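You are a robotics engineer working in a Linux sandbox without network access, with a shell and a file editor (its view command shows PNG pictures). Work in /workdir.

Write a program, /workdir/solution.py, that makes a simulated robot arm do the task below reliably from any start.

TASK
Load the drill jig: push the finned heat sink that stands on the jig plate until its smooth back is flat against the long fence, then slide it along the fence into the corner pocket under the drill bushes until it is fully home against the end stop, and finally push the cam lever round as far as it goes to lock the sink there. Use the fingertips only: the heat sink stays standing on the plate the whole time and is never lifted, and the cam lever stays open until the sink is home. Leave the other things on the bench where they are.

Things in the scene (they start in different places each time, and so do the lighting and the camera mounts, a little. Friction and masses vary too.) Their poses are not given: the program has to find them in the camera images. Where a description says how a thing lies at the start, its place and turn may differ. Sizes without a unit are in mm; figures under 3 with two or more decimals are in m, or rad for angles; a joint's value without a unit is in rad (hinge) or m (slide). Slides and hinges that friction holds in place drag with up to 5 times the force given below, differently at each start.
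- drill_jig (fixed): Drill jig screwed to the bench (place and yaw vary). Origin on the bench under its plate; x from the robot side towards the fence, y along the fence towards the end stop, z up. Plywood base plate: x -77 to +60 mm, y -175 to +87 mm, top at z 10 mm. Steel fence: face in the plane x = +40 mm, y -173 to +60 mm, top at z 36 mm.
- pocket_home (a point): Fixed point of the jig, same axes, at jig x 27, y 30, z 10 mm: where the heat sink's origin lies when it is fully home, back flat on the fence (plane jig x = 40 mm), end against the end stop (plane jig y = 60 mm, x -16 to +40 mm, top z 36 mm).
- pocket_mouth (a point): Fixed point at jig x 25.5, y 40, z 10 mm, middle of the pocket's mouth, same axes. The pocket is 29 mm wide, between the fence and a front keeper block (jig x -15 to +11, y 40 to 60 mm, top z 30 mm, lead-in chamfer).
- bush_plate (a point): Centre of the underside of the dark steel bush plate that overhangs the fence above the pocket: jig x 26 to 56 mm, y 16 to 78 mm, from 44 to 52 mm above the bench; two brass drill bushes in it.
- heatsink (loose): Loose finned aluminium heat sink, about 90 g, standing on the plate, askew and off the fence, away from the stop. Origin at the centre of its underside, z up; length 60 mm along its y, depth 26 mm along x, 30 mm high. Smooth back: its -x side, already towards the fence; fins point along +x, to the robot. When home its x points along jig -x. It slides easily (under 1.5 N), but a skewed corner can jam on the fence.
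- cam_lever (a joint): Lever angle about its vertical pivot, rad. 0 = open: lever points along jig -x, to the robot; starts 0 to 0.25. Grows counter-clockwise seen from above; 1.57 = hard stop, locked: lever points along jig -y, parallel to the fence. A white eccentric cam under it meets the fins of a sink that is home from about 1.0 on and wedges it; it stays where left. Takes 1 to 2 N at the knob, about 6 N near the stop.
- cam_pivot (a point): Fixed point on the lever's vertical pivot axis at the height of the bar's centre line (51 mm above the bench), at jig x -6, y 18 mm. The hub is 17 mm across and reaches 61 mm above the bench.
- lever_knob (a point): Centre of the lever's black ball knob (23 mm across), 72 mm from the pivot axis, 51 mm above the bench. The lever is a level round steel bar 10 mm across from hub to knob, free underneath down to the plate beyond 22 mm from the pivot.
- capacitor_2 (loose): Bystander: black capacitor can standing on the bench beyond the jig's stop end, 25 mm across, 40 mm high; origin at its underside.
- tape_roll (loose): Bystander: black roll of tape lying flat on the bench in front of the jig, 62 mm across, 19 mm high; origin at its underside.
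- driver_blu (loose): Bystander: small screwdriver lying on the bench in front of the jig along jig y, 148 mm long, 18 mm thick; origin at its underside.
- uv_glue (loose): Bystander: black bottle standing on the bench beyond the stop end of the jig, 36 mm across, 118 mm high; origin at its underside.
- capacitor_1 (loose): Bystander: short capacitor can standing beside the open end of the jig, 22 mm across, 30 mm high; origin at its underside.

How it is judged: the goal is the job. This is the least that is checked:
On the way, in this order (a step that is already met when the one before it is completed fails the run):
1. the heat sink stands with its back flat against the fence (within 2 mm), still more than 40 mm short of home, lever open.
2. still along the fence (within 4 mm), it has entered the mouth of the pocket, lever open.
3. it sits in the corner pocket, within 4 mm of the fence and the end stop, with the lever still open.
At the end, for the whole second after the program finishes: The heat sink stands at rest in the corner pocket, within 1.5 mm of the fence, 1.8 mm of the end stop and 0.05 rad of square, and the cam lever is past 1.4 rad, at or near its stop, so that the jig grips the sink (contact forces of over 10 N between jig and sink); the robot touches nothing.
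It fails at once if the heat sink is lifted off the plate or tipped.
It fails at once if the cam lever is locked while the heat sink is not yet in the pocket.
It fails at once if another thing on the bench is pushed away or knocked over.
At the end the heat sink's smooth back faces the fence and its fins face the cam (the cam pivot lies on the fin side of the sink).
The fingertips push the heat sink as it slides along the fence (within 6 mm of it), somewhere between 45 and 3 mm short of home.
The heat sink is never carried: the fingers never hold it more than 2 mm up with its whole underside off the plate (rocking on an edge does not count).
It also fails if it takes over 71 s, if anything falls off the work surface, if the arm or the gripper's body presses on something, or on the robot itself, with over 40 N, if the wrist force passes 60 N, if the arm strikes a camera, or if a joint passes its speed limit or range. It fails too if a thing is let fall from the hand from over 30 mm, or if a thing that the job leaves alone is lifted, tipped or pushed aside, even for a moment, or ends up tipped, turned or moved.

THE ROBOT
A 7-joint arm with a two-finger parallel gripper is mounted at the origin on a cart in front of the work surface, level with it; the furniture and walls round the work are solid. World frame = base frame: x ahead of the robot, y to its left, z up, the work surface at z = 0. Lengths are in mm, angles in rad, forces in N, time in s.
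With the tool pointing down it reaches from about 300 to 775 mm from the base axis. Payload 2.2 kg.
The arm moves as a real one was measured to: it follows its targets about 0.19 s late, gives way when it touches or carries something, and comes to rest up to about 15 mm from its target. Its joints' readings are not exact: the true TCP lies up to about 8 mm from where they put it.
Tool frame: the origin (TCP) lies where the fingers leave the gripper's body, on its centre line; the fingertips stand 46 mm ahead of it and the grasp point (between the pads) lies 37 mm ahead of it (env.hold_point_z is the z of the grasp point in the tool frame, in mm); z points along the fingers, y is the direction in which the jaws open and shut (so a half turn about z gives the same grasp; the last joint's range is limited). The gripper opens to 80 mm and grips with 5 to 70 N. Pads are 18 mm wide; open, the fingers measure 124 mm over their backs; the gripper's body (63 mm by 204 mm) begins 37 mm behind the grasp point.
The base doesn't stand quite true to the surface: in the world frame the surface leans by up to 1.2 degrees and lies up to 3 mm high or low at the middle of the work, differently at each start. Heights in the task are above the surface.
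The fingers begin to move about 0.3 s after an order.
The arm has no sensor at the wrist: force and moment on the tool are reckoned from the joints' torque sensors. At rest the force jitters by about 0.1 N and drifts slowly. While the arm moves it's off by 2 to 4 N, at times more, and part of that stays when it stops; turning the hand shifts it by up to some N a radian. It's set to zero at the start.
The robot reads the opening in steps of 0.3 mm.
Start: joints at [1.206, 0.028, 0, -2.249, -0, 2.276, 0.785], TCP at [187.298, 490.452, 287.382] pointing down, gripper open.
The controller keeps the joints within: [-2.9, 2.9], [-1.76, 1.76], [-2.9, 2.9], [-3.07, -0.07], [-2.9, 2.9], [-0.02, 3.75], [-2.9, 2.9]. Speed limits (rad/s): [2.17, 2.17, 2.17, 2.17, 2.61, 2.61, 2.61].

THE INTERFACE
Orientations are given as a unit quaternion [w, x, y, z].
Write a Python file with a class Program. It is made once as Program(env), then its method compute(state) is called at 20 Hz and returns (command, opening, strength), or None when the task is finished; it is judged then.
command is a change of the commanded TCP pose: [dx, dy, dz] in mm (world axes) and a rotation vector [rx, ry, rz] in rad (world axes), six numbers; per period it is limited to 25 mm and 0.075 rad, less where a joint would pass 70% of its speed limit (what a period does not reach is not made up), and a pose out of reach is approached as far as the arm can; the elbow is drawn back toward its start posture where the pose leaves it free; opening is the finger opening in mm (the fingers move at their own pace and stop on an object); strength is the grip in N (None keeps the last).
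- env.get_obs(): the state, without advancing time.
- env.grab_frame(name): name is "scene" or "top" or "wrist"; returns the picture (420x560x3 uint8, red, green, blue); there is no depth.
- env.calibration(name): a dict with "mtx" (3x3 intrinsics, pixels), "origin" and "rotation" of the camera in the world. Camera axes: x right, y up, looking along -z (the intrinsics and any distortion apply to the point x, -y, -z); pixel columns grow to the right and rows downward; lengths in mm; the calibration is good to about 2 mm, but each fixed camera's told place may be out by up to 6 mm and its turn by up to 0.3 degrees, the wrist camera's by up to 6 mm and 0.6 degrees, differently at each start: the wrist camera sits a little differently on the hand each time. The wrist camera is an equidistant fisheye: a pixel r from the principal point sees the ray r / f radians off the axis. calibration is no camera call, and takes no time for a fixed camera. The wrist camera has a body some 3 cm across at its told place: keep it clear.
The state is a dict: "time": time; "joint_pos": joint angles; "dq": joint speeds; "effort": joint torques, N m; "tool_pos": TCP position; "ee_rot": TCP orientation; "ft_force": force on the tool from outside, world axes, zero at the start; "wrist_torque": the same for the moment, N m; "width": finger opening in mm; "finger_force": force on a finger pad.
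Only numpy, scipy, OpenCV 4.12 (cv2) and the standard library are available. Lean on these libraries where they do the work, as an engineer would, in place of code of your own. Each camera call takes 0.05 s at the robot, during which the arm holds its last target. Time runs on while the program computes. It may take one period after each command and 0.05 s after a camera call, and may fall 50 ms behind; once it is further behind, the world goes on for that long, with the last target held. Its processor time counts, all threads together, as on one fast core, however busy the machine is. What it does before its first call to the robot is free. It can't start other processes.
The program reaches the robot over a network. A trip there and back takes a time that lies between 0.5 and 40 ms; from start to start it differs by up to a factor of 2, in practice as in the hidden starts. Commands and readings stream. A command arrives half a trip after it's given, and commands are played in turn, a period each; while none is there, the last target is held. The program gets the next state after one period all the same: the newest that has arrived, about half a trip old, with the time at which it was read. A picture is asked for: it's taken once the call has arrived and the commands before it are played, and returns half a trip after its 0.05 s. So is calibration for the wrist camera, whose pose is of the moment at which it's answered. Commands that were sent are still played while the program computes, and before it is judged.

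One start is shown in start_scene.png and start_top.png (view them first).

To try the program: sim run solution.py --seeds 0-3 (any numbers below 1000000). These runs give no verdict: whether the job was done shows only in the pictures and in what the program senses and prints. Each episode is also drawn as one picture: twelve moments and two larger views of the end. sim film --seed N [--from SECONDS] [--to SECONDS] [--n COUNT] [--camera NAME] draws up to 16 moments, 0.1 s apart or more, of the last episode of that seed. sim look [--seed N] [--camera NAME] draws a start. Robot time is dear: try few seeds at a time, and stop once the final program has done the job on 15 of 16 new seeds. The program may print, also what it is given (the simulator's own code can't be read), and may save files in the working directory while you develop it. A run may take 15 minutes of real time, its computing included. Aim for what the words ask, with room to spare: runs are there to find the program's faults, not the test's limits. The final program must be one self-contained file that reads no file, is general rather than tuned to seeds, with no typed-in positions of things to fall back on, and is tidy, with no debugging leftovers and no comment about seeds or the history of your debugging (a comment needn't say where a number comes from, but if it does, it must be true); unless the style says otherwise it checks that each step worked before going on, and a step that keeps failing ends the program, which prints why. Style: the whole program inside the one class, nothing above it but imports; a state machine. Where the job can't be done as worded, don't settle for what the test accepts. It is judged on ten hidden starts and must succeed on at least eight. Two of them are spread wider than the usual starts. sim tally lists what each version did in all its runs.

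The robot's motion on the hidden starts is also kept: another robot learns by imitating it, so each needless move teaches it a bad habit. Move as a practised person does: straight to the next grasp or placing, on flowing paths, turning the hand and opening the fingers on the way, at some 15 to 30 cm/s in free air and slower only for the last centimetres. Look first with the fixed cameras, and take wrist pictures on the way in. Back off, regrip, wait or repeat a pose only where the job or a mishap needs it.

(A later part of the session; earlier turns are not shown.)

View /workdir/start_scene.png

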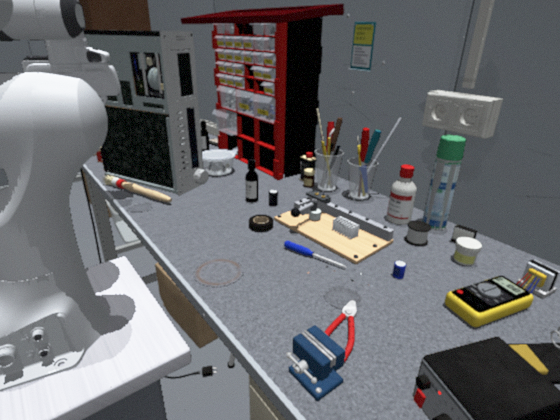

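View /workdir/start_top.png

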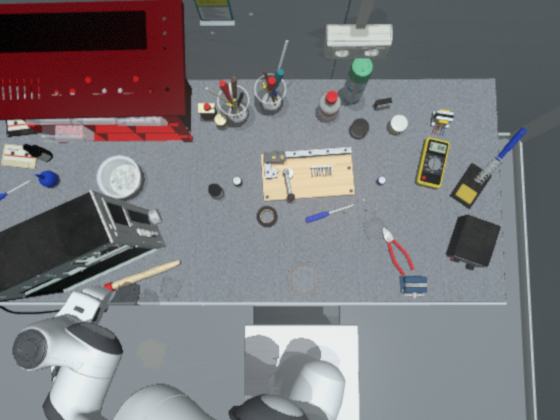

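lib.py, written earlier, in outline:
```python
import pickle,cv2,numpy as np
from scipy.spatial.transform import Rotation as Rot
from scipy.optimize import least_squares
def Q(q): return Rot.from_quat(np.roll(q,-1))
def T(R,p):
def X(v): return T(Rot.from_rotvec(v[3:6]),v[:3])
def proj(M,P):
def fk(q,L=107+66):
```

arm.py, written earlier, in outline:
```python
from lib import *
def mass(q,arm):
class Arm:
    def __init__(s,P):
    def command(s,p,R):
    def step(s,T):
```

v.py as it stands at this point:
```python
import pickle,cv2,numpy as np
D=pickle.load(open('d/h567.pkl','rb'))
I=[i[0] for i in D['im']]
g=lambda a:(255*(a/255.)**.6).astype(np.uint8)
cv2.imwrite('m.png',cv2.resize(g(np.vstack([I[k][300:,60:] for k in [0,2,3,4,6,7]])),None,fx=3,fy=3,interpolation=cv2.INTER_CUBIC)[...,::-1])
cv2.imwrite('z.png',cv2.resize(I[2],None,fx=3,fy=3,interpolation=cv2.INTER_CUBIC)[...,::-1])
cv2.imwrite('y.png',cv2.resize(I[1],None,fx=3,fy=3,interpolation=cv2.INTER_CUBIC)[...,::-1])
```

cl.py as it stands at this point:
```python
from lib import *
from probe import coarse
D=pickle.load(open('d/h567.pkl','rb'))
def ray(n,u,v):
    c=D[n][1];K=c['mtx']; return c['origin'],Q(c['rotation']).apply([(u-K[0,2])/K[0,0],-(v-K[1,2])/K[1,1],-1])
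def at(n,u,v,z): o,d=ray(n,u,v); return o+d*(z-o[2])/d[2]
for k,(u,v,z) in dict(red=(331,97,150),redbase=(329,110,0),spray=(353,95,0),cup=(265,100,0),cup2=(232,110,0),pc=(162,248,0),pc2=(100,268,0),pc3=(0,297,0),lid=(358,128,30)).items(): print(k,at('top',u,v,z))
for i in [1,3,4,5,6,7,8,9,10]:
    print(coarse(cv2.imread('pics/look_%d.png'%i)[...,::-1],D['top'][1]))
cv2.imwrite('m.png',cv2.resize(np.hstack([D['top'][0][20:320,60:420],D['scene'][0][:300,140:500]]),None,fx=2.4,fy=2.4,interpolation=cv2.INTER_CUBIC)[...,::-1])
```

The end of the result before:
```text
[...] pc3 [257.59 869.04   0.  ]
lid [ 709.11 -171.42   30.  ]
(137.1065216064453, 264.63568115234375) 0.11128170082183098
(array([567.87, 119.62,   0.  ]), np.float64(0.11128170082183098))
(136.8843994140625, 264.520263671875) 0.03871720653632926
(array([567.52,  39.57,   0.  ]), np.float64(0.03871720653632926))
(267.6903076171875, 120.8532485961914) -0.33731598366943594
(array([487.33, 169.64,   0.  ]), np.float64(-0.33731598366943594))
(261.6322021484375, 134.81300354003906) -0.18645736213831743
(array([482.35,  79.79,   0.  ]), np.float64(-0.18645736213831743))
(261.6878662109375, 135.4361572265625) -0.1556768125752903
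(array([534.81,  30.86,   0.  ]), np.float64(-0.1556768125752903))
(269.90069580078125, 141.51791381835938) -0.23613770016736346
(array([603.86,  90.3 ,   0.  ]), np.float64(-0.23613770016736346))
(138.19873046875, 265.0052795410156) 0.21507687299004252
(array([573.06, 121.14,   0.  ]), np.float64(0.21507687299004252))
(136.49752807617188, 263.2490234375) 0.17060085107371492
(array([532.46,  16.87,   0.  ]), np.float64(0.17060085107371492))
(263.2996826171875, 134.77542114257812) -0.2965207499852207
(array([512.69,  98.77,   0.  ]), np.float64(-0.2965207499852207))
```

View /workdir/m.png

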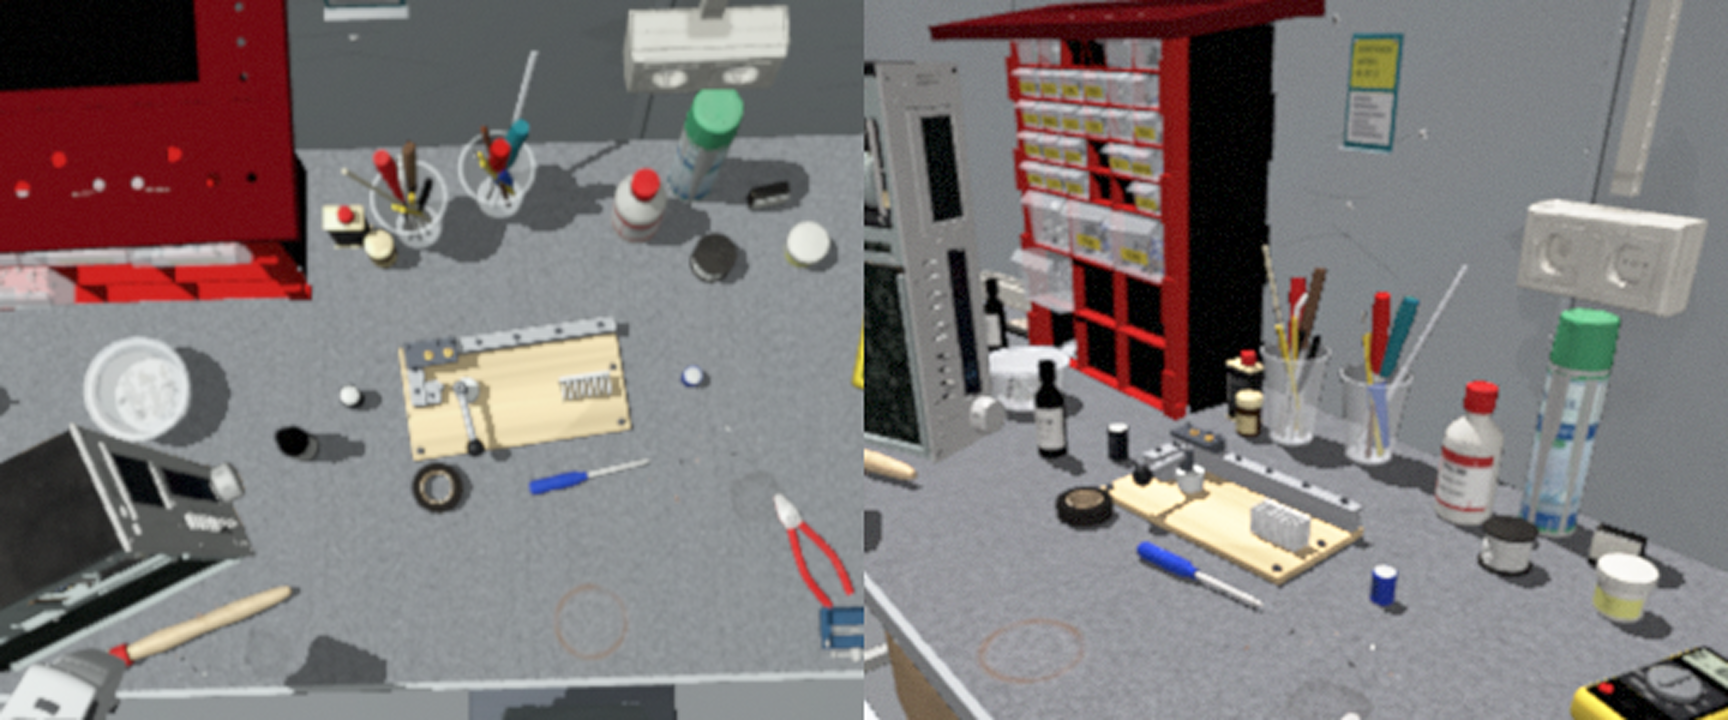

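```bash
cd /workdir; cat > solution.py <<'E'
from collections import deque

import cv2
import numpy as np
from scipy.optimize import least_squares
from scipy.spatial.transform import Rotation


class Program:
    """Loads the drill jig: sink to the fence, along it into the pocket, lever round.

    A state machine: each state is a generator that yields one command per period and
    returns the name of the next state. Lengths are in mm, angles in rad. A hand pose is
    (x, y, z, yaw, lean) of the point between the fingertips, in the jig's frame.
    """

    PERIOD = 0.05
    TRIES = 3
    TIME_LIMIT = 66.0

    # Jig and sink, in the jig's frame.
    PLATE_Z = 10.0
    FENCE_X = 40.0
    STOP_Y = 60.0
    SINK_DEPTH, SINK_LENGTH, SINK_HEIGHT = 26.0, 60.0, 30.0
    PIVOT = np.array([-6.0, 18.0, 51.0])
    LEVER_LENGTH, KNOB_RADIUS, LEVER_STOP = 72.0, 11.5, 1.57
    # Dark holes of the screws and bushes (x, y, z, radius), measured in wrist pictures.
    HOLES = [(47.9, -10.0, 39.9, 2.05), (47.9, -55.2, 39.9, 2.05), (47.9, -105.4, 39.9, 2.05),
             (47.9, -155.3, 40.2, 2.05), (-67.1, 76.9, 14.5, 2.4), (-0.2, -165.3, 14.4, 2.4),
             (-67.5, -165.4, 14.3, 2.4), (37.5, 49.0, 56.7, 1.6), (37.5, 26.0, 56.7, 1.6),
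             (-5.9, 18.0, 61.9, 2.7), (0.0, 69.0, 40.4, 2.05), (-6.0, 53.5, 34.4, 1.7),
             (50.5, 37.5, 56.0, 1.4), (50.5, 22.0, 56.0, 1.4)]

    # Fingers, in the tool frame.
    TIP = np.array([0.0, 0.0, 46.4])
    FINGER_SIDE = 9.0       # from the centre line to the side of a finger
    FINGER_BACK = 14.0      # from the centre line to the back of a shut fingertip
    # Outline of a black pad as the wrist camera sees it (y from the pad's face).
    PAD_OUTLINE = [(8.45, 2.0, 41.2), (8.45, 9.6, 41.2), (10.2, 8.4, 26.2),
                   (-7.05, 7.3, 24.55), (-7.05, 2.0, 24.55)]

    # How the job is done.
    PUSH_OPENING = 18.0     # two fingertips this far apart square the sink up
    PUSH_Z, SLIDE_Z, LEVER_Z, CLEAR_Z = 24.0, 28.0, 42.0, 76.0
    SLIDE_X = 25.0
    SLIDE_LEAN = 0.2        # keeps the wrist camera off the things behind the fence
    GAP = 9.0

    # Arm: links (a, d, sine of the twist), and lag, stiffness and friction from its response.
    LINKS = [(0, 0.333, 0), (0, 0, -1), (0, 0.316, 1), (0.0825, 0, 1),
             (-0.0825, 0.384, -1), (0, 0, 1), (0.088, 0, 1)]
    FLANGE, FLANGE_TO_TIP = 0.107, 0.1124
    JOINT_STIFFNESS = np.diag([40.0, 30, 50, 25, 35, 25, 10])
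    TOOL_STIFFNESS = np.diag([400.0, 400, 400, 15, 15, 15])
    JOINT_FRICTION = np.array([0.3, 0.85, 0.25, 0.6, 0.4, 0.5, 0.2])
    LAGS = np.array([0.07, 0.13, 0.17, 0.21, 0.29])
    GAIN_P, GAIN_I = 0.5, 3.0
    SMOOTHING = np.array([1, 2, 3, 3, 2, 1]) / 12
    PICTURE_AGE = 0.04
    DOWN = Rotation.from_euler("x", np.pi)

    def __init__(self, env):
        self.env = env
        self.obs = env.get_obs()
        self.opening = 80.0
        self.tries = {}

        self.jig = None                     # jig frame in the world of the joint readings
        self.top_jig = None                 # the same as the top camera sees it
        self.twist = Rotation.identity()    # true hand against the hand of the readings
        self.mount = None                   # wrist camera in the tool frame
        self.wrist_mtx = None
        self.sightings = []
        self.sink = None                    # x, y and skew in the jig's frame
        self.lever = None
        self.goal = None                    # hand pose last asked for

        start = self.tip_vector(self.obs)
        self.targets = deque([start] * len(self.SMOOTHING), maxlen=len(self.SMOOTHING))
        self.references = deque([(self.obs["time"], start)], maxlen=20)
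        self.trail = deque(maxlen=6)
        self.commanded = start
        self.trim = np.zeros(6)
        self.slip = np.zeros(7)

        self.states = {"survey": self.survey, "approach": self.approach,
                       "push_to_fence": self.push_to_fence, "go_round": self.go_round,
                       "slide_home": self.slide_home, "go_to_lever": self.go_to_lever,
                       "lock_lever": self.lock_lever, "start_over": self.start_over,
                       "withdraw": self.withdraw}
        self.state = "survey"
        self.step = self.survey()

    def compute(self, state):
        self.obs = state
        self.trail.append(state)
        if state["time"] > self.TIME_LIMIT and self.state not in ("withdraw", "done"):
            self.enter(self.give_up("out of time"))
        while self.state != "done":
            try:
                return self.track(next(self.step)), self.opening, 40.0
            except StopIteration as finished:
                self.enter(finished.value)
        return None

    def enter(self, name):
        self.state = name
        if name != "done":
            self.step = self.states[name]()

    def give_up(self, why):
        print(f"Stopped in {self.state}: {why}.")
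        return "done" if self.goal is None else "withdraw"

    def retry(self, why, name):
        """The state to go on with after a failed step."""
        self.tries[self.state] = self.tries.get(self.state, 0) + 1
        if self.tries[self.state] >= self.TRIES:
            return self.give_up(why)
        print(f"Trying again after {self.state}: {why}.")
        return name

    # ---------------------------------------------------------------- states

    def survey(self):
        """Find the jig and the sink from above, and where the wrist camera sits."""
        if not self.look_from_top():
            return self.retry("the top camera does not show the jig and the sink", "survey")
        if not self.calibrate_wrist():
            return self.retry("the wrist camera does not show the finger pads", "survey")
        self.goal = self.hand()
        yield self.to_world(self.goal)
        return "approach"

    def approach(self):
        """Come down on the fin side of the sink, taking wrist pictures on the way."""
        self.opening = self.PUSH_OPENING
        x, y = self.push_start()
        if self.goal[2] > 150:
            yield from self.move((x - 10, y + 50, 150, 0, 0), 280)
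        yield from self.move((x, y, 100, 0, 0), 170)
        if not (self.look(reach=30) and self.find_parts()):
            yield from self.hold(0.3)
            return self.retry("the wrist camera does not show the jig and the sink", "approach")
        x, y = self.push_start()
        yield from self.move((x, y, 55, 0, 0), 130)
        yield from self.move((x, y, 36, 0, 0), 80)
        self.look()
        yield from self.move((x, y, self.PUSH_Z, 0, 0), 60)
        return "push_to_fence"

    def push_to_fence(self):
        """Push on the fins with both fingertips until the back is flat on the fence."""
        y = self.goal[1]
        x = self.FENCE_X - self.SINK_DEPTH - self.FINGER_SIDE
        short = yield from self.press((x, y, self.PUSH_Z, 0, 0), axis=0, speed=55)
        if abs(short) > 2.5:
            return self.retry(f"the sink stopped {short:.1f} mm short of the fence", "start_over")
        self.sink = np.array([self.FENCE_X - self.SINK_DEPTH / 2, y, 0.0])
        return "go_round"

    def go_round(self):
        """Shut the fingers and take them round the corner to the sink's free end."""
        self.opening = 0.0
        x = self.goal[0] - self.GAP
        y = self.sink[1] - self.SINK_LENGTH / 2 - self.FINGER_BACK - self.GAP - 3
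        yield from self.move((x, self.goal[1] - 3, self.PUSH_Z, 0, 0), 60)
        yield from self.move((x, y + 6, self.SLIDE_Z, 0, self.SLIDE_LEAN / 2), 110)
        yield from self.move((x + 8, y, self.SLIDE_Z, 0, self.SLIDE_LEAN * 0.7), 80)
        yield from self.move((self.SLIDE_X - 2, y, self.SLIDE_Z, 0, self.SLIDE_LEAN), 70)
        return "slide_home"

    def slide_home(self):
        """Push the sink along the fence, bearing a little towards it, up to the end stop."""
        y = self.STOP_Y - self.SINK_LENGTH - self.FINGER_BACK
        touch = self.sink[1] - self.SINK_LENGTH / 2 - self.FINGER_BACK
        yield from self.move((self.SLIDE_X - 2, touch + 3, self.SLIDE_Z, 0, self.SLIDE_LEAN), 45)
        short = yield from self.press((self.SLIDE_X, y, self.SLIDE_Z, 0, self.SLIDE_LEAN),
                                      axis=1, speed=75)
        if abs(short) > 2.5:
            self.sink = np.array([self.sink[0], self.STOP_Y - self.SINK_LENGTH / 2 - short, 0.0])
            return self.retry(f"the sink stopped {short:.1f} mm short of home", "start_over")
        return "go_to_lever"

    def go_to_lever(self):
        """Leave the sink, cross over the lever and come down behind its knob."""
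        x, y = self.goal[:2]
        behind = self.behind_knob(self.lever, self.GAP)
        yield from self.move((x - 1, y - 8, self.SLIDE_Z + 3, 0, self.SLIDE_LEAN), 60)
        yield from self.move((x - 8, y - 10, self.CLEAR_Z, 0, self.SLIDE_LEAN / 2), 150)
        yield from self.move((*behind[:2], self.CLEAR_Z + 4, *behind[3:]), 180)
        yield from self.move(behind, 100)
        return "lock_lever"

    def lock_lever(self):
        """Push the knob round with the back of a finger, turning the hand with the lever."""
        yield from self.move(self.behind_knob(self.lever), 50)
        angle, stalled, free_trim = self.lever, 0, self.trim.copy()
        while stalled < 6:
            reached = self.angle_at_finger()
            along = np.array([np.sin(reached), -np.cos(reached), 0.0])
            force = self.resistance(along)
            rate = 1.1 if angle < 1.15 else 0.6
            angle = min(angle + rate * self.PERIOD, reached + 0.45, self.LEVER_STOP + 0.07)
            self.goal = self.behind_knob(angle)
            yield self.to_world(self.goal)
            at_stop = reached > self.LEVER_STOP - 0.05 and self.speed(along) < 2
            stalled = stalled + 1 if at_stop else 0
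            if force > 42:
                break
        seen = self.look() and self.find_lever()
        if not seen:
            self.lever = self.angle_at_finger()
        self.trim = free_trim
        yield from self.move(self.behind_knob(self.lever, self.GAP), 70)
        if self.lever < self.LEVER_STOP - 0.1:
            return self.retry(f"the lever stopped at {self.lever:.2f} rad", "lock_lever")
        print(f"The sink is home and the lever is locked at {self.lever:.2f} rad.")
        return "withdraw"

    def start_over(self):
        """Back away from a sink that has stuck, and rise to look at it again."""
        x, y, z, yaw, lean = self.hand()
        yield from self.move((x - 4, y - 4, z, yaw, lean), 50)
        yield from self.move((x - 6, y - 6, 90, 0, 0), 130)
        return "approach"

    def withdraw(self):
        """Rise clear of the jig."""
        x, y, z, yaw, lean = self.goal
        yield from self.move((x, y, max(z, 95), yaw, lean), 160)
        yield from self.hold(0.5)
        return "done"

    # ---------------------------------------------------------------- job geometry

    def push_start(self):
        """Fingertip x and y facing the middle of the fins, clear of the nearest corner."""
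        x, y, skew = self.sink
        extent = self.SINK_DEPTH / 2 * np.cos(skew) + self.SINK_LENGTH / 2 * abs(np.sin(skew))
        return x - extent - self.FINGER_SIDE - self.GAP, y - self.SINK_DEPTH / 2 * np.sin(skew)

    def behind_knob(self, angle, gap=0.0):
        """Hand pose with a finger's back `gap` from the knob of the lever at `angle`."""
        offset = (-self.LEVER_LENGTH, self.KNOB_RADIUS + self.FINGER_BACK + gap, 0)
        x, y, _ = self.PIVOT + Rotation.from_euler("z", angle).apply(offset)
        return np.array([x, y, self.LEVER_Z, angle, 0.0])

    def angle_at_finger(self):
        """The lever's angle if its knob touches the finger."""
        x, y = self.PIVOT[:2] - self.hand()[:2]
        return np.arctan2(y, x) + np.arcsin((self.KNOB_RADIUS + self.FINGER_BACK) / np.hypot(x, y))

    # ---------------------------------------------------------------- motion

    def move(self, pose, speed):
        """Straight to a pose. Tracking rounds the corners, so moves flow into each other."""
        start, pose = self.goal, np.array(pose, float)
        duration = max(np.linalg.norm((pose - start)[:3]) / speed, abs(pose - start)[3:].max() / 1.0)
        count = max(1, round(duration / self.PERIOD))
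        for self.goal in np.linspace(start, pose, count + 1)[1:]:
            yield self.to_world(self.goal)

    def hold(self, seconds):
        for _ in range(round(seconds / self.PERIOD)):
            yield self.to_world(self.goal)

    def press(self, pose, axis, speed):
        """Push the sink along a jig axis until it stops; returns how far short of `pose`."""
        along = np.eye(3)[axis]
        near, beyond = np.array(pose, float), np.array(pose, float)
        near[axis] -= 7
        beyond[axis] += 3
        loads, trims = deque(maxlen=20), deque(maxlen=20)

        def path():
            if self.goal[axis] < near[axis]:
                yield from self.move(near, speed)
            yield from self.move(beyond, 22)
            yield from self.hold(2.0)

        for target in path():
            yield target
            loads.append(self.resistance(along))
            trims.append(self.trim.copy())
            rise = loads[-1] - min(loads)
            late = self.goal[axis] - self.hand()[axis]
            if len(loads) > 8 and self.speed(along) < 2 and (rise > 3 and late > 0 or rise > 10):
                break
        self.look()
        self.goal[axis] = self.hand()[axis]
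        world = self.jig[:3, :3] @ along
        self.trim[:3] -= world * max(0.0, world @ (self.trim - trims[0])[:3])
        return pose[axis] - self.goal[axis]

    def track(self, target):
        """The command for this period: smoothed target, joint friction offset, PI on the error."""
        now = self.obs["time"]
        self.targets.append(target)
        reference = self.SMOOTHING @ np.array(self.targets)
        times, past = map(np.array, zip(*self.references))
        expected = np.array([np.interp(now - self.LAGS, times, column).mean() for column in past.T])
        self.references.append((now + self.PERIOD, reference))

        error = self.difference(expected, self.tip_vector(self.obs))
        stride = self.difference(reference, past[-1])
        error = np.clip(error, [-8] * 3 + [-0.05] * 3, [8] * 3 + [0.05] * 3)
        calm = 1 / (1 + (np.linalg.norm(stride[:3]) / 7) ** 2)
        self.trim += calm * self.GAIN_I * self.PERIOD * error
        self.trim = np.clip(self.trim, [-80] * 3 + [-0.2] * 3, [80] * 3 + [0.2] * 3)
        offset = self.trim + calm * self.GAIN_P * error + self.friction_offset(stride)

        turn = Rotation.from_rotvec(offset[3:]) * Rotation.from_rotvec(reference[3:])
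        wanted = np.r_[reference[:3] + offset[:3], turn.as_rotvec()]
        change = self.difference(wanted, self.commanded)
        share = 1 / max(1, np.linalg.norm(change[:3]) / 20, np.linalg.norm(change[3:]) / 0.07)
        change *= share
        before = Rotation.from_rotvec(self.commanded[3:])
        after = Rotation.from_rotvec(change[3:]) * before
        self.commanded = np.r_[self.commanded[:3] + change[:3], after.as_rotvec()]
        change[:3] -= (after * self.DOWN).apply(self.TIP) - (before * self.DOWN).apply(self.TIP)
        return change

    def friction_offset(self, stride):
        """How far the target must lead the fingertips for the joints to overcome friction."""
        at_flange, at_tip = self.jacobians(self.obs["joint_pos"])
        self.slip = np.clip(self.slip + np.linalg.pinv(at_tip) @ stride / 0.003, -1, 1)
        stiffness = self.JOINT_STIFFNESS + at_flange.T @ self.TOOL_STIFFNESS @ at_flange
        return at_tip @ np.linalg.solve(stiffness, self.JOINT_FRICTION * self.slip)

    def jacobians(self, joints):
        """Jacobians at the flange (in m) and at the fingertips (in mm)."""
        frame, axes, origins = np.eye(4), [], []
        for (a, d, twist), angle in zip(self.LINKS, joints):
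            c, s, flat = np.cos(angle), np.sin(angle), 1 - abs(twist)
            frame = frame @ [[c, -s, 0, a], [s * flat, c * flat, -twist, -twist * d],
                             [s * twist, c * twist, flat, flat * d], [0, 0, 0, 1]]
            axes.append(frame[:3, 2])
            origins.append(frame[:3, 3])
        flange = origins[-1] + self.FLANGE * axes[-1]
        tip = flange + self.FLANGE_TO_TIP * axes[-1]
        return (np.hstack([np.cross(axes, flange - origins), axes]).T,
                np.hstack([np.cross(axes, tip - origins) * 1000, axes]).T)

    def speed(self, along):
        """Recent speed of the fingertips along a direction of the jig."""
        first, last = self.trail[-min(4, len(self.trail))], self.trail[-1]
        way = (self.tip_vector(last) - self.tip_vector(first))[:3] @ self.jig[:3, :3] @ along
        return way / max(last["time"] - first["time"], self.PERIOD)

    def resistance(self, along):
        """Recent force on the hand against a direction of the jig."""
        force = np.mean([state["ft_force"] for state in list(self.trail)[-3:]], axis=0)
        return -force @ self.jig[:3, :3] @ along

    # ---------------------------------------------------------------- frames

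    @staticmethod
    def rotation(quaternion):
        return Rotation.from_quat(quaternion, scalar_first=True)

    @staticmethod
    def frame(position, turn):
        matrix = np.eye(4)
        matrix[:3, :3], matrix[:3, 3] = turn.as_matrix(), position
        return matrix

    def nudge(self, vector):
        return self.frame(vector[:3], Rotation.from_rotvec(vector[3:6]))

    @staticmethod
    def difference(a, b):
        turn = Rotation.from_rotvec(a[3:]) * Rotation.from_rotvec(b[3:]).inv()
        return np.r_[a[:3] - b[:3], turn.as_rotvec()]

    def tip_vector(self, state):
        """Fingertip position, and the hand's turn from pointing down, by the joint readings."""
        turn = self.rotation(state["ee_rot"])
        return np.r_[state["tool_pos"] + turn.apply(self.TIP), (turn * self.DOWN.inv()).as_rotvec()]

    def to_world(self, pose):
        turn = (Rotation.from_matrix(self.jig[:3, :3]) * Rotation.from_euler("ZY", [pose[3], -pose[4]])
                * self.DOWN * self.twist.inv() * self.DOWN.inv())
        return np.r_[self.jig[:3] @ [*pose[:3], 1], turn.as_rotvec()]

    def hand(self):
        """The hand's present pose in the jig's frame."""
        to_jig = np.linalg.inv(self.jig)
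        turn = (Rotation.from_matrix(to_jig[:3, :3]) * self.rotation(self.obs["ee_rot"])
                * self.twist * self.DOWN.inv())
        yaw, pitch, _ = turn.as_euler("ZYX")
        return np.r_[to_jig[:3] @ [*self.tip_vector(self.obs)[:3], 1], yaw, -pitch]

    # ---------------------------------------------------------------- looking

    def look_from_top(self):
        """Rough jig frame and sink pose from the plywood's colour in the top picture."""
        calibration = self.env.calibration("top")
        camera = self.frame(calibration["origin"], self.rotation(calibration["rotation"]))
        view = self.new_view(self.env.grab_frame("top"), calibration["mtx"], fisheye=False)
        mask = cv2.morphologyEx(np.uint8(view["layers"][0] > 0.25), cv2.MORPH_OPEN, np.ones((3, 3)))
        for contour in cv2.findContours(mask, cv2.RETR_EXTERNAL, cv2.CHAIN_APPROX_NONE)[0]:
            flat = cv2.undistortPoints(np.float32(contour), view["mtx"], None)[:, 0]
            rays = np.c_[flat * [1, -1], -np.ones(len(flat))] @ camera[:3, :3].T
            points = camera[:3, 3] + rays * (self.PLATE_Z - camera[2, 3]) / rays[:, 2:]
            centre, size, degrees = cv2.minAreaRect(np.float32(points[:, :2]))
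            if not (235 < max(size) < 290 and 95 < min(size) < 160):
                continue
            yaw = (np.radians(degrees) + (np.pi if size[0] > size[1] else np.pi / 2)) % np.pi - np.pi / 2
            turn = Rotation.from_euler("z", yaw)
            jig = self.frame(np.r_[centre, 0] + turn.apply([77 - min(size) / 2, 44, 0]), turn)
            view["pose"] = np.linalg.inv(camera) @ jig
            found = self.fit(view, self.plate_edges(view), [10, 10, 0.01, 1e-4, 1e-4, 0.1], (5, 3, 2))
            if found > 0.5 and self.find_sink(view, (-12, -90, 0), (40, 70, 0.8)):
                self.jig = self.top_jig = camera @ view["pose"]
                return True
        return False

    def calibrate_wrist(self):
        """Where the wrist camera really sits, from the finger pads in its picture."""
        calibration = self.env.calibration("wrist")
        state = self.env.get_obs()
        self.wrist_mtx = calibration["mtx"]
        view = self.new_view(self.env.grab_frame("wrist"), self.wrist_mtx, fisheye=True)
        camera = self.frame(calibration["origin"], self.rotation(calibration["rotation"]))
        told = np.linalg.inv(camera) @ self.frame(state["tool_pos"], self.rotation(state["ee_rot"]))
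        corners = np.array(self.PAD_OUTLINE) + [0, state["width"] / 2, 0]
        outward = [(0, 0, 1), (0, 1, 0), (0, 1, 0), (-1, 0, 0)]
        pad = np.vstack([self.line(a, b, out, 1, 12)[2:-2]
                         for a, b, out in zip(corners, corners[1:], outward)])
        edges = np.vstack([pad, pad * [1, -1, 1, 1, -1, 1, 1, -1, 1, 1]])
        view["pose"] = told
        shifts = np.mgrid[-7:8, -7:8, -7.5:8:2.5].reshape(3, -1).T
        scores = self.contrast(view, edges, edges[:, :3] + shifts[:, None], 2.5)
        view["pose"] = told @ self.frame(shifts[scores.argmax()], Rotation.identity())
        found = self.fit(view, edges, [4, 4, 4, 0.002, 0.002, 0.005], (4, 2, 2))
        self.mount = np.linalg.inv(view["pose"])
        return found > 0.6

    def look(self, reach=14):
        """Take a wrist picture and correct the jig frame with it."""
        view = self.new_view(self.env.grab_frame("wrist"), self.wrist_mtx, fisheye=True)
        state = self.env.get_obs()
        drift = self.jacobians(state["joint_pos"])[1] @ state["dq"] * self.PICTURE_AGE
        tip = self.tip_vector(state)
        turn = Rotation.from_rotvec(-drift[3:]) * self.rotation(state["ee_rot"])
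        read = self.frame(tip[:3] - drift[:3], turn)
        camera_on_tip = self.frame(-self.TIP, Rotation.identity()) @ self.mount
        view["pose"] = np.linalg.inv(read @ self.frame(0, self.twist) @ camera_on_tip) @ self.jig

        plate = self.plate_edges(view)
        self.fit(view, plate, [8, 8, 3, 0.005, 0.005, 0.02], (reach, reach // 2, 5))
        edges = np.vstack([plate] + [self.circle(hole[:3], hole[3], 1) for hole in self.HOLES])
        if self.fit(view, edges, [5, 5, 5, 0.02, 0.02, 0.02], (5, 3, 2)) < 0.5:
            return False
        self.view = view
        seen = np.linalg.inv(camera_on_tip @ view["pose"])
        self.sightings.append((read, seen, 0.5 + 0.3 * np.linalg.norm(drift[:3])))
        self.merge_sightings()
        return True

    def merge_sightings(self):
        """The jig frame and hand twist that agree best with all pictures, the last above all."""
        read, seen, spread = map(np.array, zip(*self.sightings))
        spread = spread + 0.012 * np.linalg.norm(seen[:, :3, 3] - seen[-1, :3, 3], axis=1)

        def misfit(x):
            hands = np.linalg.inv(self.top_jig @ self.nudge(x)) @ read
            turns = hands[:, :3, :3] @ Rotation.from_rotvec(x[6:]).as_matrix()
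            angles = Rotation.from_matrix(turns @ seen[:, :3, :3].transpose(0, 2, 1)).as_rotvec()
            places = (hands - seen)[:, :3, 3] / spread[:, None]
            return np.r_[places.ravel(), angles.ravel() / 0.008,
                         x[3:] / [0.014, 0.014, 0.012, 0.01, 0.01, 0.02]]

        x = least_squares(misfit, np.zeros(9), method="lm").x
        self.jig, self.twist = self.top_jig @ self.nudge(x), Rotation.from_rotvec(x[6:])

    def find_parts(self):
        return self.find_sink(self.view, self.sink, (12, 12, 0.35)) and self.find_lever()

    def find_sink(self, view, guess, span):
        """Search round a guess for the sink's grey outline on the plywood."""
        half_x, half_y = self.SINK_DEPTH / 2, self.SINK_LENGTH / 2
        corners = np.array([(half_x, -half_y), (half_x, half_y), (-half_x, half_y), (-half_x, -half_y)])
        best, span = np.array(guess, float), np.array(span, float)
        for step in ((3, 3, 0.1), (0.8, 0.8, 0.025)):
            xs, ys, skews = (np.arange(-s, s + 1e-6, d) for s, d in zip(span, step))
            shifts = np.stack(np.meshgrid(xs, ys, [0.0]), -1).reshape(-1, 3)
            found = []
            for skew in best[2] + skews:
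                c, s = np.cos(skew), np.sin(skew)
                ring = corners @ [[c, s], [-s, c]] + best[:2]
                edges = np.vstack([self.wall(view, a, b, self.PLATE_Z, self.PLATE_Z + self.SINK_HEIGHT, 1, 8)
                                   for a, b in zip(ring, np.roll(ring, -1, axis=0))])
                scores = self.contrast(view, edges, edges[:, :3] + shifts[:, None],
                                       step[0] * (2 if view["fisheye"] else 0.2) + 0.7)
                found.append((scores.max(), *(best[:2] + shifts[scores.argmax(), :2]), skew))
            score, *best = max(found)
            best, span = np.array(best), np.array(step)
        if score > 0.15:
            self.sink = best
        return score > 0.15

    def find_lever(self):
        """Search for the angle at which the bar's two edges show against the plywood."""
        angles, scores = np.arange(-0.15, 1.7, 0.015), []
        bar = np.vstack([self.line((-25, side, 0), (-58, side, 0), (0, side, 0), 0, 8) for side in (-5.5, 5.5)])
        for turn in Rotation.from_euler("z", angles).as_matrix():
            edges = bar.copy()
            edges[:, :9] = (bar[:, :9].reshape(-1, 3) @ turn.T).reshape(-1, 9)
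            edges[:, :3] += self.PIVOT
            scores.append(self.contrast(self.view, edges, edges[None, :, :3], 5)[0])
        scores = np.array(scores)
        if scores.max() > 0.15:
            self.lever = angles[scores > 0.9 * scores.max()].mean()
        return scores.max() > 0.15

    # ---------------------------------------------------------------- edge models
    # An edge sample is a row: point, tangent, direction to the higher value, picture layer.

    @staticmethod
    def new_view(picture, mtx, fisheye):
        """A picture's two layers: yellowness, which shadows hardly change, and brightness."""
        red, green, blue = cv2.split(picture.astype(np.float32))
        yellow = np.clip(4 * (red - blue) / (red + blue + 30), 0, 1.0)
        return {"layers": (yellow, np.log(green + 10)), "mtx": mtx, "fisheye": fisheye}

    @staticmethod
    def line(a, b, higher, layer, count):
        tangent = np.subtract(b, a) / np.linalg.norm(np.subtract(b, a))
        rest = np.r_[tangent, higher / np.linalg.norm(higher), layer]
        return np.hstack([np.linspace(a, b, count), np.tile(rest, (count, 1))])

    @staticmethod
    def circle(centre, radius, layer):
        angles = np.linspace(0, 2 * np.pi, 10, endpoint=False)
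        out = np.c_[np.cos(angles), np.sin(angles), 0 * angles]
        return np.c_[centre + radius * out, np.cross([0, 0, 1], out), out, np.full(len(out), layer)]

    def wall(self, view, a, b, bottom, top, yellow_side, count):
        """Outline of an upright wall facing right of a -> b: its foot if the camera sees its
        face, else its top. The plywood lies in front of it (1) or behind it (-1)."""
        out = np.array([b[1] - a[1], a[0] - b[0], 0.0])
        camera = -view["pose"][:3, 3] @ view["pose"][:3, :3]
        z = bottom if (camera[:2] - a) @ out[:2] > 0 else top
        return self.line((*a, z), (*b, z), yellow_side * out, 0, count + 2)[1:-1]

    def plate_edges(self, view):
        return np.vstack([self.wall(view, (-77, 87), (-77, -175), 0, self.PLATE_Z, -1, 36),
                          self.wall(view, (-77, -175), (35, -175), 0, self.PLATE_Z, -1, 18),
                          self.wall(view, (-25, 87), (-77, 87), 0, self.PLATE_Z, -1, 12),
                          self.wall(view, (self.FENCE_X, 10), (self.FENCE_X, -165), self.PLATE_Z, 36, 1, 28)])

    @staticmethod
    def project(view, pose, points):
        x, y, z = np.moveaxis(points @ pose[:3, :3].T + pose[:3, 3], -1, 0)
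        off_axis = np.hypot(x, y) + 1e-9
        scale = np.arctan2(off_axis, -z) / off_axis if view["fisheye"] else -1 / z
        mtx = view["mtx"]
        return np.stack([mtx[0, 2] + mtx[0, 0] * scale * x, mtx[1, 2] - mtx[1, 1] * scale * y], -1)

    def edge_pixels(self, view, edges):
        """Pixels of the edge samples, and unit normals towards the higher value."""
        points = edges[:, :3]
        at, on, off = self.project(view, view["pose"], np.array(
            [points, points + 0.1 * edges[:, 3:6], points + 0.1 * edges[:, 6:9]]))
        normals = (on - at)[:, ::-1] * [1, -1]
        normals *= np.sign(np.sum(normals * (off - at), axis=1, keepdims=True))
        return at, normals / (np.linalg.norm(normals, axis=1, keepdims=True) + 1e-12)

    @staticmethod
    def sample(layer, pixels):
        return cv2.remap(layer, np.float32(pixels), None, cv2.INTER_LINEAR, borderMode=cv2.BORDER_REPLICATE)

    def contrast(self, view, edges, placings, width):
        """Mean step in the picture across the edges, for each placing of their points."""
        layer = view["layers"][int(edges[0, 9])]
        across = width * self.edge_pixels(view, edges)[1]
        pixels = self.project(view, view["pose"], placings)
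        step = self.sample(layer, pixels + across) - self.sample(layer, pixels - across)
        return np.clip(step, -0.7, 0.7).mean(axis=1)

    def fit(self, view, edges, spread, reaches):
        """Move view["pose"] until the edges lie on the picture's; returns the share that do."""
        start, x = view["pose"], np.zeros(6)
        rows, columns = view["layers"][0].shape
        for reach in reaches:
            at, normals = self.edge_pixels(view, edges)
            offsets = np.arange(-reach - 1, reach + 1.1, 0.25)
            pixels = at[:, None] + offsets[:, None] * normals[:, None]
            profiles = np.where(edges[:, 9:] == 0, *(self.sample(layer, pixels) for layer in view["layers"]))
            slopes = cv2.GaussianBlur(np.gradient(profiles, 0.25, axis=1), (13, 1), 2.5)
            peaks = (slopes * (1 - 0.5 * (offsets / (reach + 1)) ** 2)).argmax(axis=1)
            inside = np.all((at > 3) & (at < (columns - 4, rows - 4)), axis=1)
            good = inside & (slopes.max(axis=1) > 0.06) & (abs(offsets[peaks]) <= reach)
            if good.sum() < 20:
                return 0.0
            points, normals = edges[good, :3], normals[good]
            found = at[good] + offsets[peaks[good], None] * normals

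            def misfit(x):
                pixels = self.project(view, start @ self.nudge(x), points)
                return np.r_[np.sum((pixels - found) * normals, axis=1), 0.5 * x / spread]

            result = least_squares(misfit, x, loss="soft_l1", f_scale=reach / 8, x_scale=spread,
                                   ftol=1e-2, max_nfev=10)
            x = result.x
            view["pose"] = start @ self.nudge(x)
        return np.sum(abs(result.fun[:-6]) < 1.0) / inside.sum()
E
cat > tv.py <<'E'
from lib import *
import time,sys
from solution import Program
D=pickle.load(open('d/h567.pkl','rb'))
class Env:
    i=0; top=D['top'][0]; wr=None
    def get_obs(s): return D['im'][s.i][2]
    def calibration(s,n): return D['top'][1] if n=='top' else D['im'][s.i][1]
    def grab_frame(s,n): return s.top if n=='top' else (D['im'][s.i][0] if s.wr is None else s.wr)
class P(Program):
    def fit(s,*a):
        r=super().fit(*a); print(' fit %.2f'%r,end=''); return r
e=Env(); p=P(e)
for i in range(3,11):
    e.top=cv2.imread('pics/look_%d.png'%i)[...,::-1]; t=time.process_time(); print(p.look_from_top(),p.jig[:3,3],np.arctan2(p.jig[1,0],p.jig[0,0]).round(3),p.sink,time.process_time()-t)
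for i in range(11,23):
    e.wr=cv2.imread('pics/look_%d.png'%i)[...,::-1]; t=time.process_time(); print(p.calibrate_wrist(),p.mount[:3,3]-[83.21,-12.22,-47.02],time.process_time()-t)
e=Env(); p=P(e); print(p.look_from_top(),p.calibrate_wrist(),p.sink,p.mount[:3,3]-[83.21,-12.22,-47.02],p.jig[:3,3])
for e.i in range(1,8):
    t=time.process_time(); ok=p.look(30 if e.i==1 else 14); t1=time.process_time()
    print(ok,p.find_parts(),p.sink,p.lever,p.jig[:3,3],Rot.from_matrix(p.jig[:3,:3]).as_rotvec()*57,p.twist.as_rotvec()*57,'%.3f %.3f'%(t1-t,time.process_time()-t1))
E
OMP_NUM_THREADS=1 OPENBLAS_NUM_THREADS=1 python3 tv.py
cat > tc.py <<'E'
from arm import *
from solution import Program
class Env:
    def __init__(s,P): s.a=Arm(P); s.lag=s.ob()
    def ob(s):
        M=fk(s.a.q)[0]; return dict(time=s.a.t,joint_pos=s.a.q.copy(),dq=s.a.v.copy(),tool_pos=M[:3,3],ee_rot=np.roll(Rot.from_matrix(M[:3,:3]).as_quat(),1),ft_force=np.zeros(3),width=0)
    def get_obs(s): return s.ob()
class P(Program):
    def look_from_top(s): s.jig=T(Rot.from_euler('z',.15),[550,80,0]); s.sink=np.array([-10,-100,.2]); s.lever=.1; return True
    def calibrate_wrist(s): return True
    def look(s,reach=0): s.env.a.step(.07); return True
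    def find_parts(s): return True
    def find_lever(s): s.lever=1.57; return True
    def resistance(s,al): return 5.*((s.state=='push_to_fence' and s.hand()[0]>5) or (s.state=='slide_home' and s.hand()[1]>-14))
    def speed(s,al): return 0 if s.resistance(al) else super().speed(al)
def run(fr,show=False,**kw):
    e=Env([.017,.076,.084,.073,*fr]); p=P(e); p.__dict__.update(kw); M=fk(q0)[0]; pos=M[:3,3].copy(); R=Rot.from_matrix(M[:3,:3]); L=[]
    while True:
        r=p.compute(e.ob())
        if r is None: break
        pos=pos+r[0][:3]; R=Rot.from_rotvec(r[0][3:])*R; e.a.command(pos,R); e.a.step(.05)
        ts,ps=map(np.array,zip(*p.references)); ex=np.array([np.interp(p.obs['time']-p.LAGS,ts,c).mean() for c in ps.T])
        L.append(np.r_[e.a.t,p.hand(),p.goal,p.difference(p.tip_vector(p.obs),ex)])
    L=np.array(L); m=L[:,0]>3.2
    print(kw,L[-1,0].round(1),L[m,11:14].std(0),abs(L[m,11:14]).max(0),abs(L[m,14:]).max(0)*57)
    if show: L=L[m]; plot(L[:,0],[('x',L[:,[1,6]]),('y',L[:,[2,7]]),('z',L[:,[3,8]]),('e',L[:,11:14]),('r',L[:,14:]*57)],h=220)
if __name__=='__main__':
  fr=[.35,1.1,.3,.7,.6,.7,.25]
  run(fr,True)
  for kw in [dict(JOINT_FRICTION=np.zeros(7)),dict(GAIN_P=0),dict(GAIN_P=1),dict(GAIN_P=1,GAIN_I=5),dict(GAIN_I=1.5),dict(LAGS=np.array([.03,.1,.15,.19,.26])),dict(LAGS=np.array([.12,.17,.2,.23,.28])),dict(LAGS=np.array([.08,.13,.15,.17,.22]))]: run(fr,**kw)
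E
OMP_NUM_THREADS=1 python3 tc.py | grep -v locked
```

View /workdir/m.png

```text
 fit 0.98True [569.77  39.33   0.  ] 0.051 [ -21.   -123.     -0.28] 0.06420038899999997
 fit 0.80True [487.09 166.36   0.  ] -0.328 [ -28.6  -102.8    -0.35] 0.056319232
 fit 0.98True [483.03  79.63   0.  ] -0.183 [ -31.6  -120.     -0.38] 0.05660305499999996
 fit 0.98True [535.85  30.52   0.  ] -0.152 [ -18.8 -122.4   -0. ] 0.0649296829999999
 fit 0.65True [605.26  85.99   0.  ] -0.22 [ -20.4  -100.6     0.45] 0.061489731999999964
 fit 0.98True [575.08 121.17   0.  ] 0.23 [ -42.8 -133.6   -0.2] 0.05625727300000005
 fit 0.98True [533.97  17.13   0.  ] 0.18 [ -20.2  -106.6     0.42] 0.06036483299999995
 fit 0.98True [513.83  98.48   0.  ] -0.284 [ -14.4  -118.6     0.25] 0.05762659000000003
 fit 1.00True [ 3.89 -2.32 -3.1 ] 0.02319926899999991
 fit 1.00True [-3.04 -0.2   1.58] 0.020918824000000003
 fit 1.00True [-0.83 -3.65  0.91] 0.019869908000000214
 fit 1.00True [ 1.86 -1.75 -0.66] 0.021073120000000056
 fit 1.00True [-2.36  4.85  1.73] 0.021669206000000107
 fit 1.00True [1.75 0.28 1.71] 0.020504874000000006
 fit 1.00True [-4.76 -0.19  1.7 ] 0.02106954300000008
 fit 1.00True [ 2.19 -1.8   2.55] 0.022299735000000043
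 fit 1.00True [ 0.92  1.92 -1.69] 0.020577523000000042
 fit 1.00True [-1.38 -0.85  0.39] 0.02087327300000008
 fit 1.00True [-2.89 -0.77 -0.45] 0.020846163999999945
 fit 1.00True [ 1.67 -1.02 -3.57] 0.021857491000000007
 fit 0.98 fit 1.00True True [ -20.4  -127.6    -0.08] [ 3.54 -1.74 -2.08] [569.54 118.87   0.  ]
 fit 0.99 fit 0.95True True [ -21. -132.   -0.] 0.10499999999999975 [570.17 113.     4.67] [-0.01 -0.76  6.97] [ 0.02 -0.39  1.13] 0.030 0.018
 fit 0.91 fit 0.97True True [ -21.6  -130.2     0.02] 0.09749999999999975 [569.71 114.58   4.52] [ 0.17 -0.76  6.99] [ 0.15 -0.45  1.24] 0.029 0.017
 fit 0.85 fit 0.94True True [ -22.2  -130.      0.02] 0.09749999999999978 [569.47 114.99   4.52] [ 0.21 -0.74  7.04] [ 0.19 -0.48  1.25] 0.022 0.017
 fit 0.79 fit 0.92True True [ -21.4 -129.8   -0. ] 0.07499999999999979 [570.06 115.05   5.01] [ 0.27 -0.85  6.97] [ 0.23 -0.4   1.36] 0.025 0.022
 fit 0.78 fit 0.91True True [ -21.2 -130.2   -0. ] 0.0674999999999998 [570.13 115.25   5.05] [ 0.31 -0.86  6.93] [ 0.26 -0.41  1.42] 0.026 0.018
 fit 0.74 fit 0.89True True [ -20.2  -133.6     0.05] 0.11999999999999973 [570.6  115.98   5.52] [ 0.38 -1.21  6.83] [ 0.36 -0.05  1.54] 0.028 0.017
 fit 0.72 fit 0.75True True [ -10.2 -129.     0.3] 0.10499999999999976 [570.43 115.33   5.28] [ 0.32 -1.27  6.87] [0.31 0.01 1.51] 0.022 0.018
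{} 14.1 [2.31 1.21 2.43] [9.58 3.64 8.18] [0.43 0.78 1.53]
{'JOINT_FRICTION': array([0., 0., 0., 0., 0., 0., 0.])} 14.0 [3.19 1.38 3.27] [ 9.78  4.41 12.63] [0.58 1.45 1.84]
{'GAIN_P': 0} 14.0 [2.89 1.4  2.73] [10.58  4.3   8.17] [0.43 0.88 1.79]
{'GAIN_P': 1} 14.3 [1.96 1.6  2.37] [8.94 4.12 8.68] [0.44 0.73 1.34]
{'GAIN_P': 1, 'GAIN_I': 5} 14.0 [2.17 2.26 2.76] [ 8.87  5.27 10.01] [0.49 0.7  1.28]
{'GAIN_I': 1.5} 14.1 [2.34 1.09 2.25] [9.77 3.37 7.87] [0.41 0.84 1.62]
{'LAGS': array([0.03, 0.1 , 0.15, 0.19, 0.26])} 13.8 [3.25 1.77 3.24] [13.41  5.58 10.27] [0.43 0.85 2.63]
{'LAGS': array([0.12, 0.17, 0.2 , 0.23, 0.28])} 14.3 [1.66 1.1  1.76] [6.   2.97 7.1 ] [0.42 0.78 0.82]
{'LAGS': array([0.08, 0.13, 0.15, 0.17, 0.22])} 13.8 [3.22 1.62 3.16] [13.16  5.21 10.49] [0.42 0.85 2.7 ]
```

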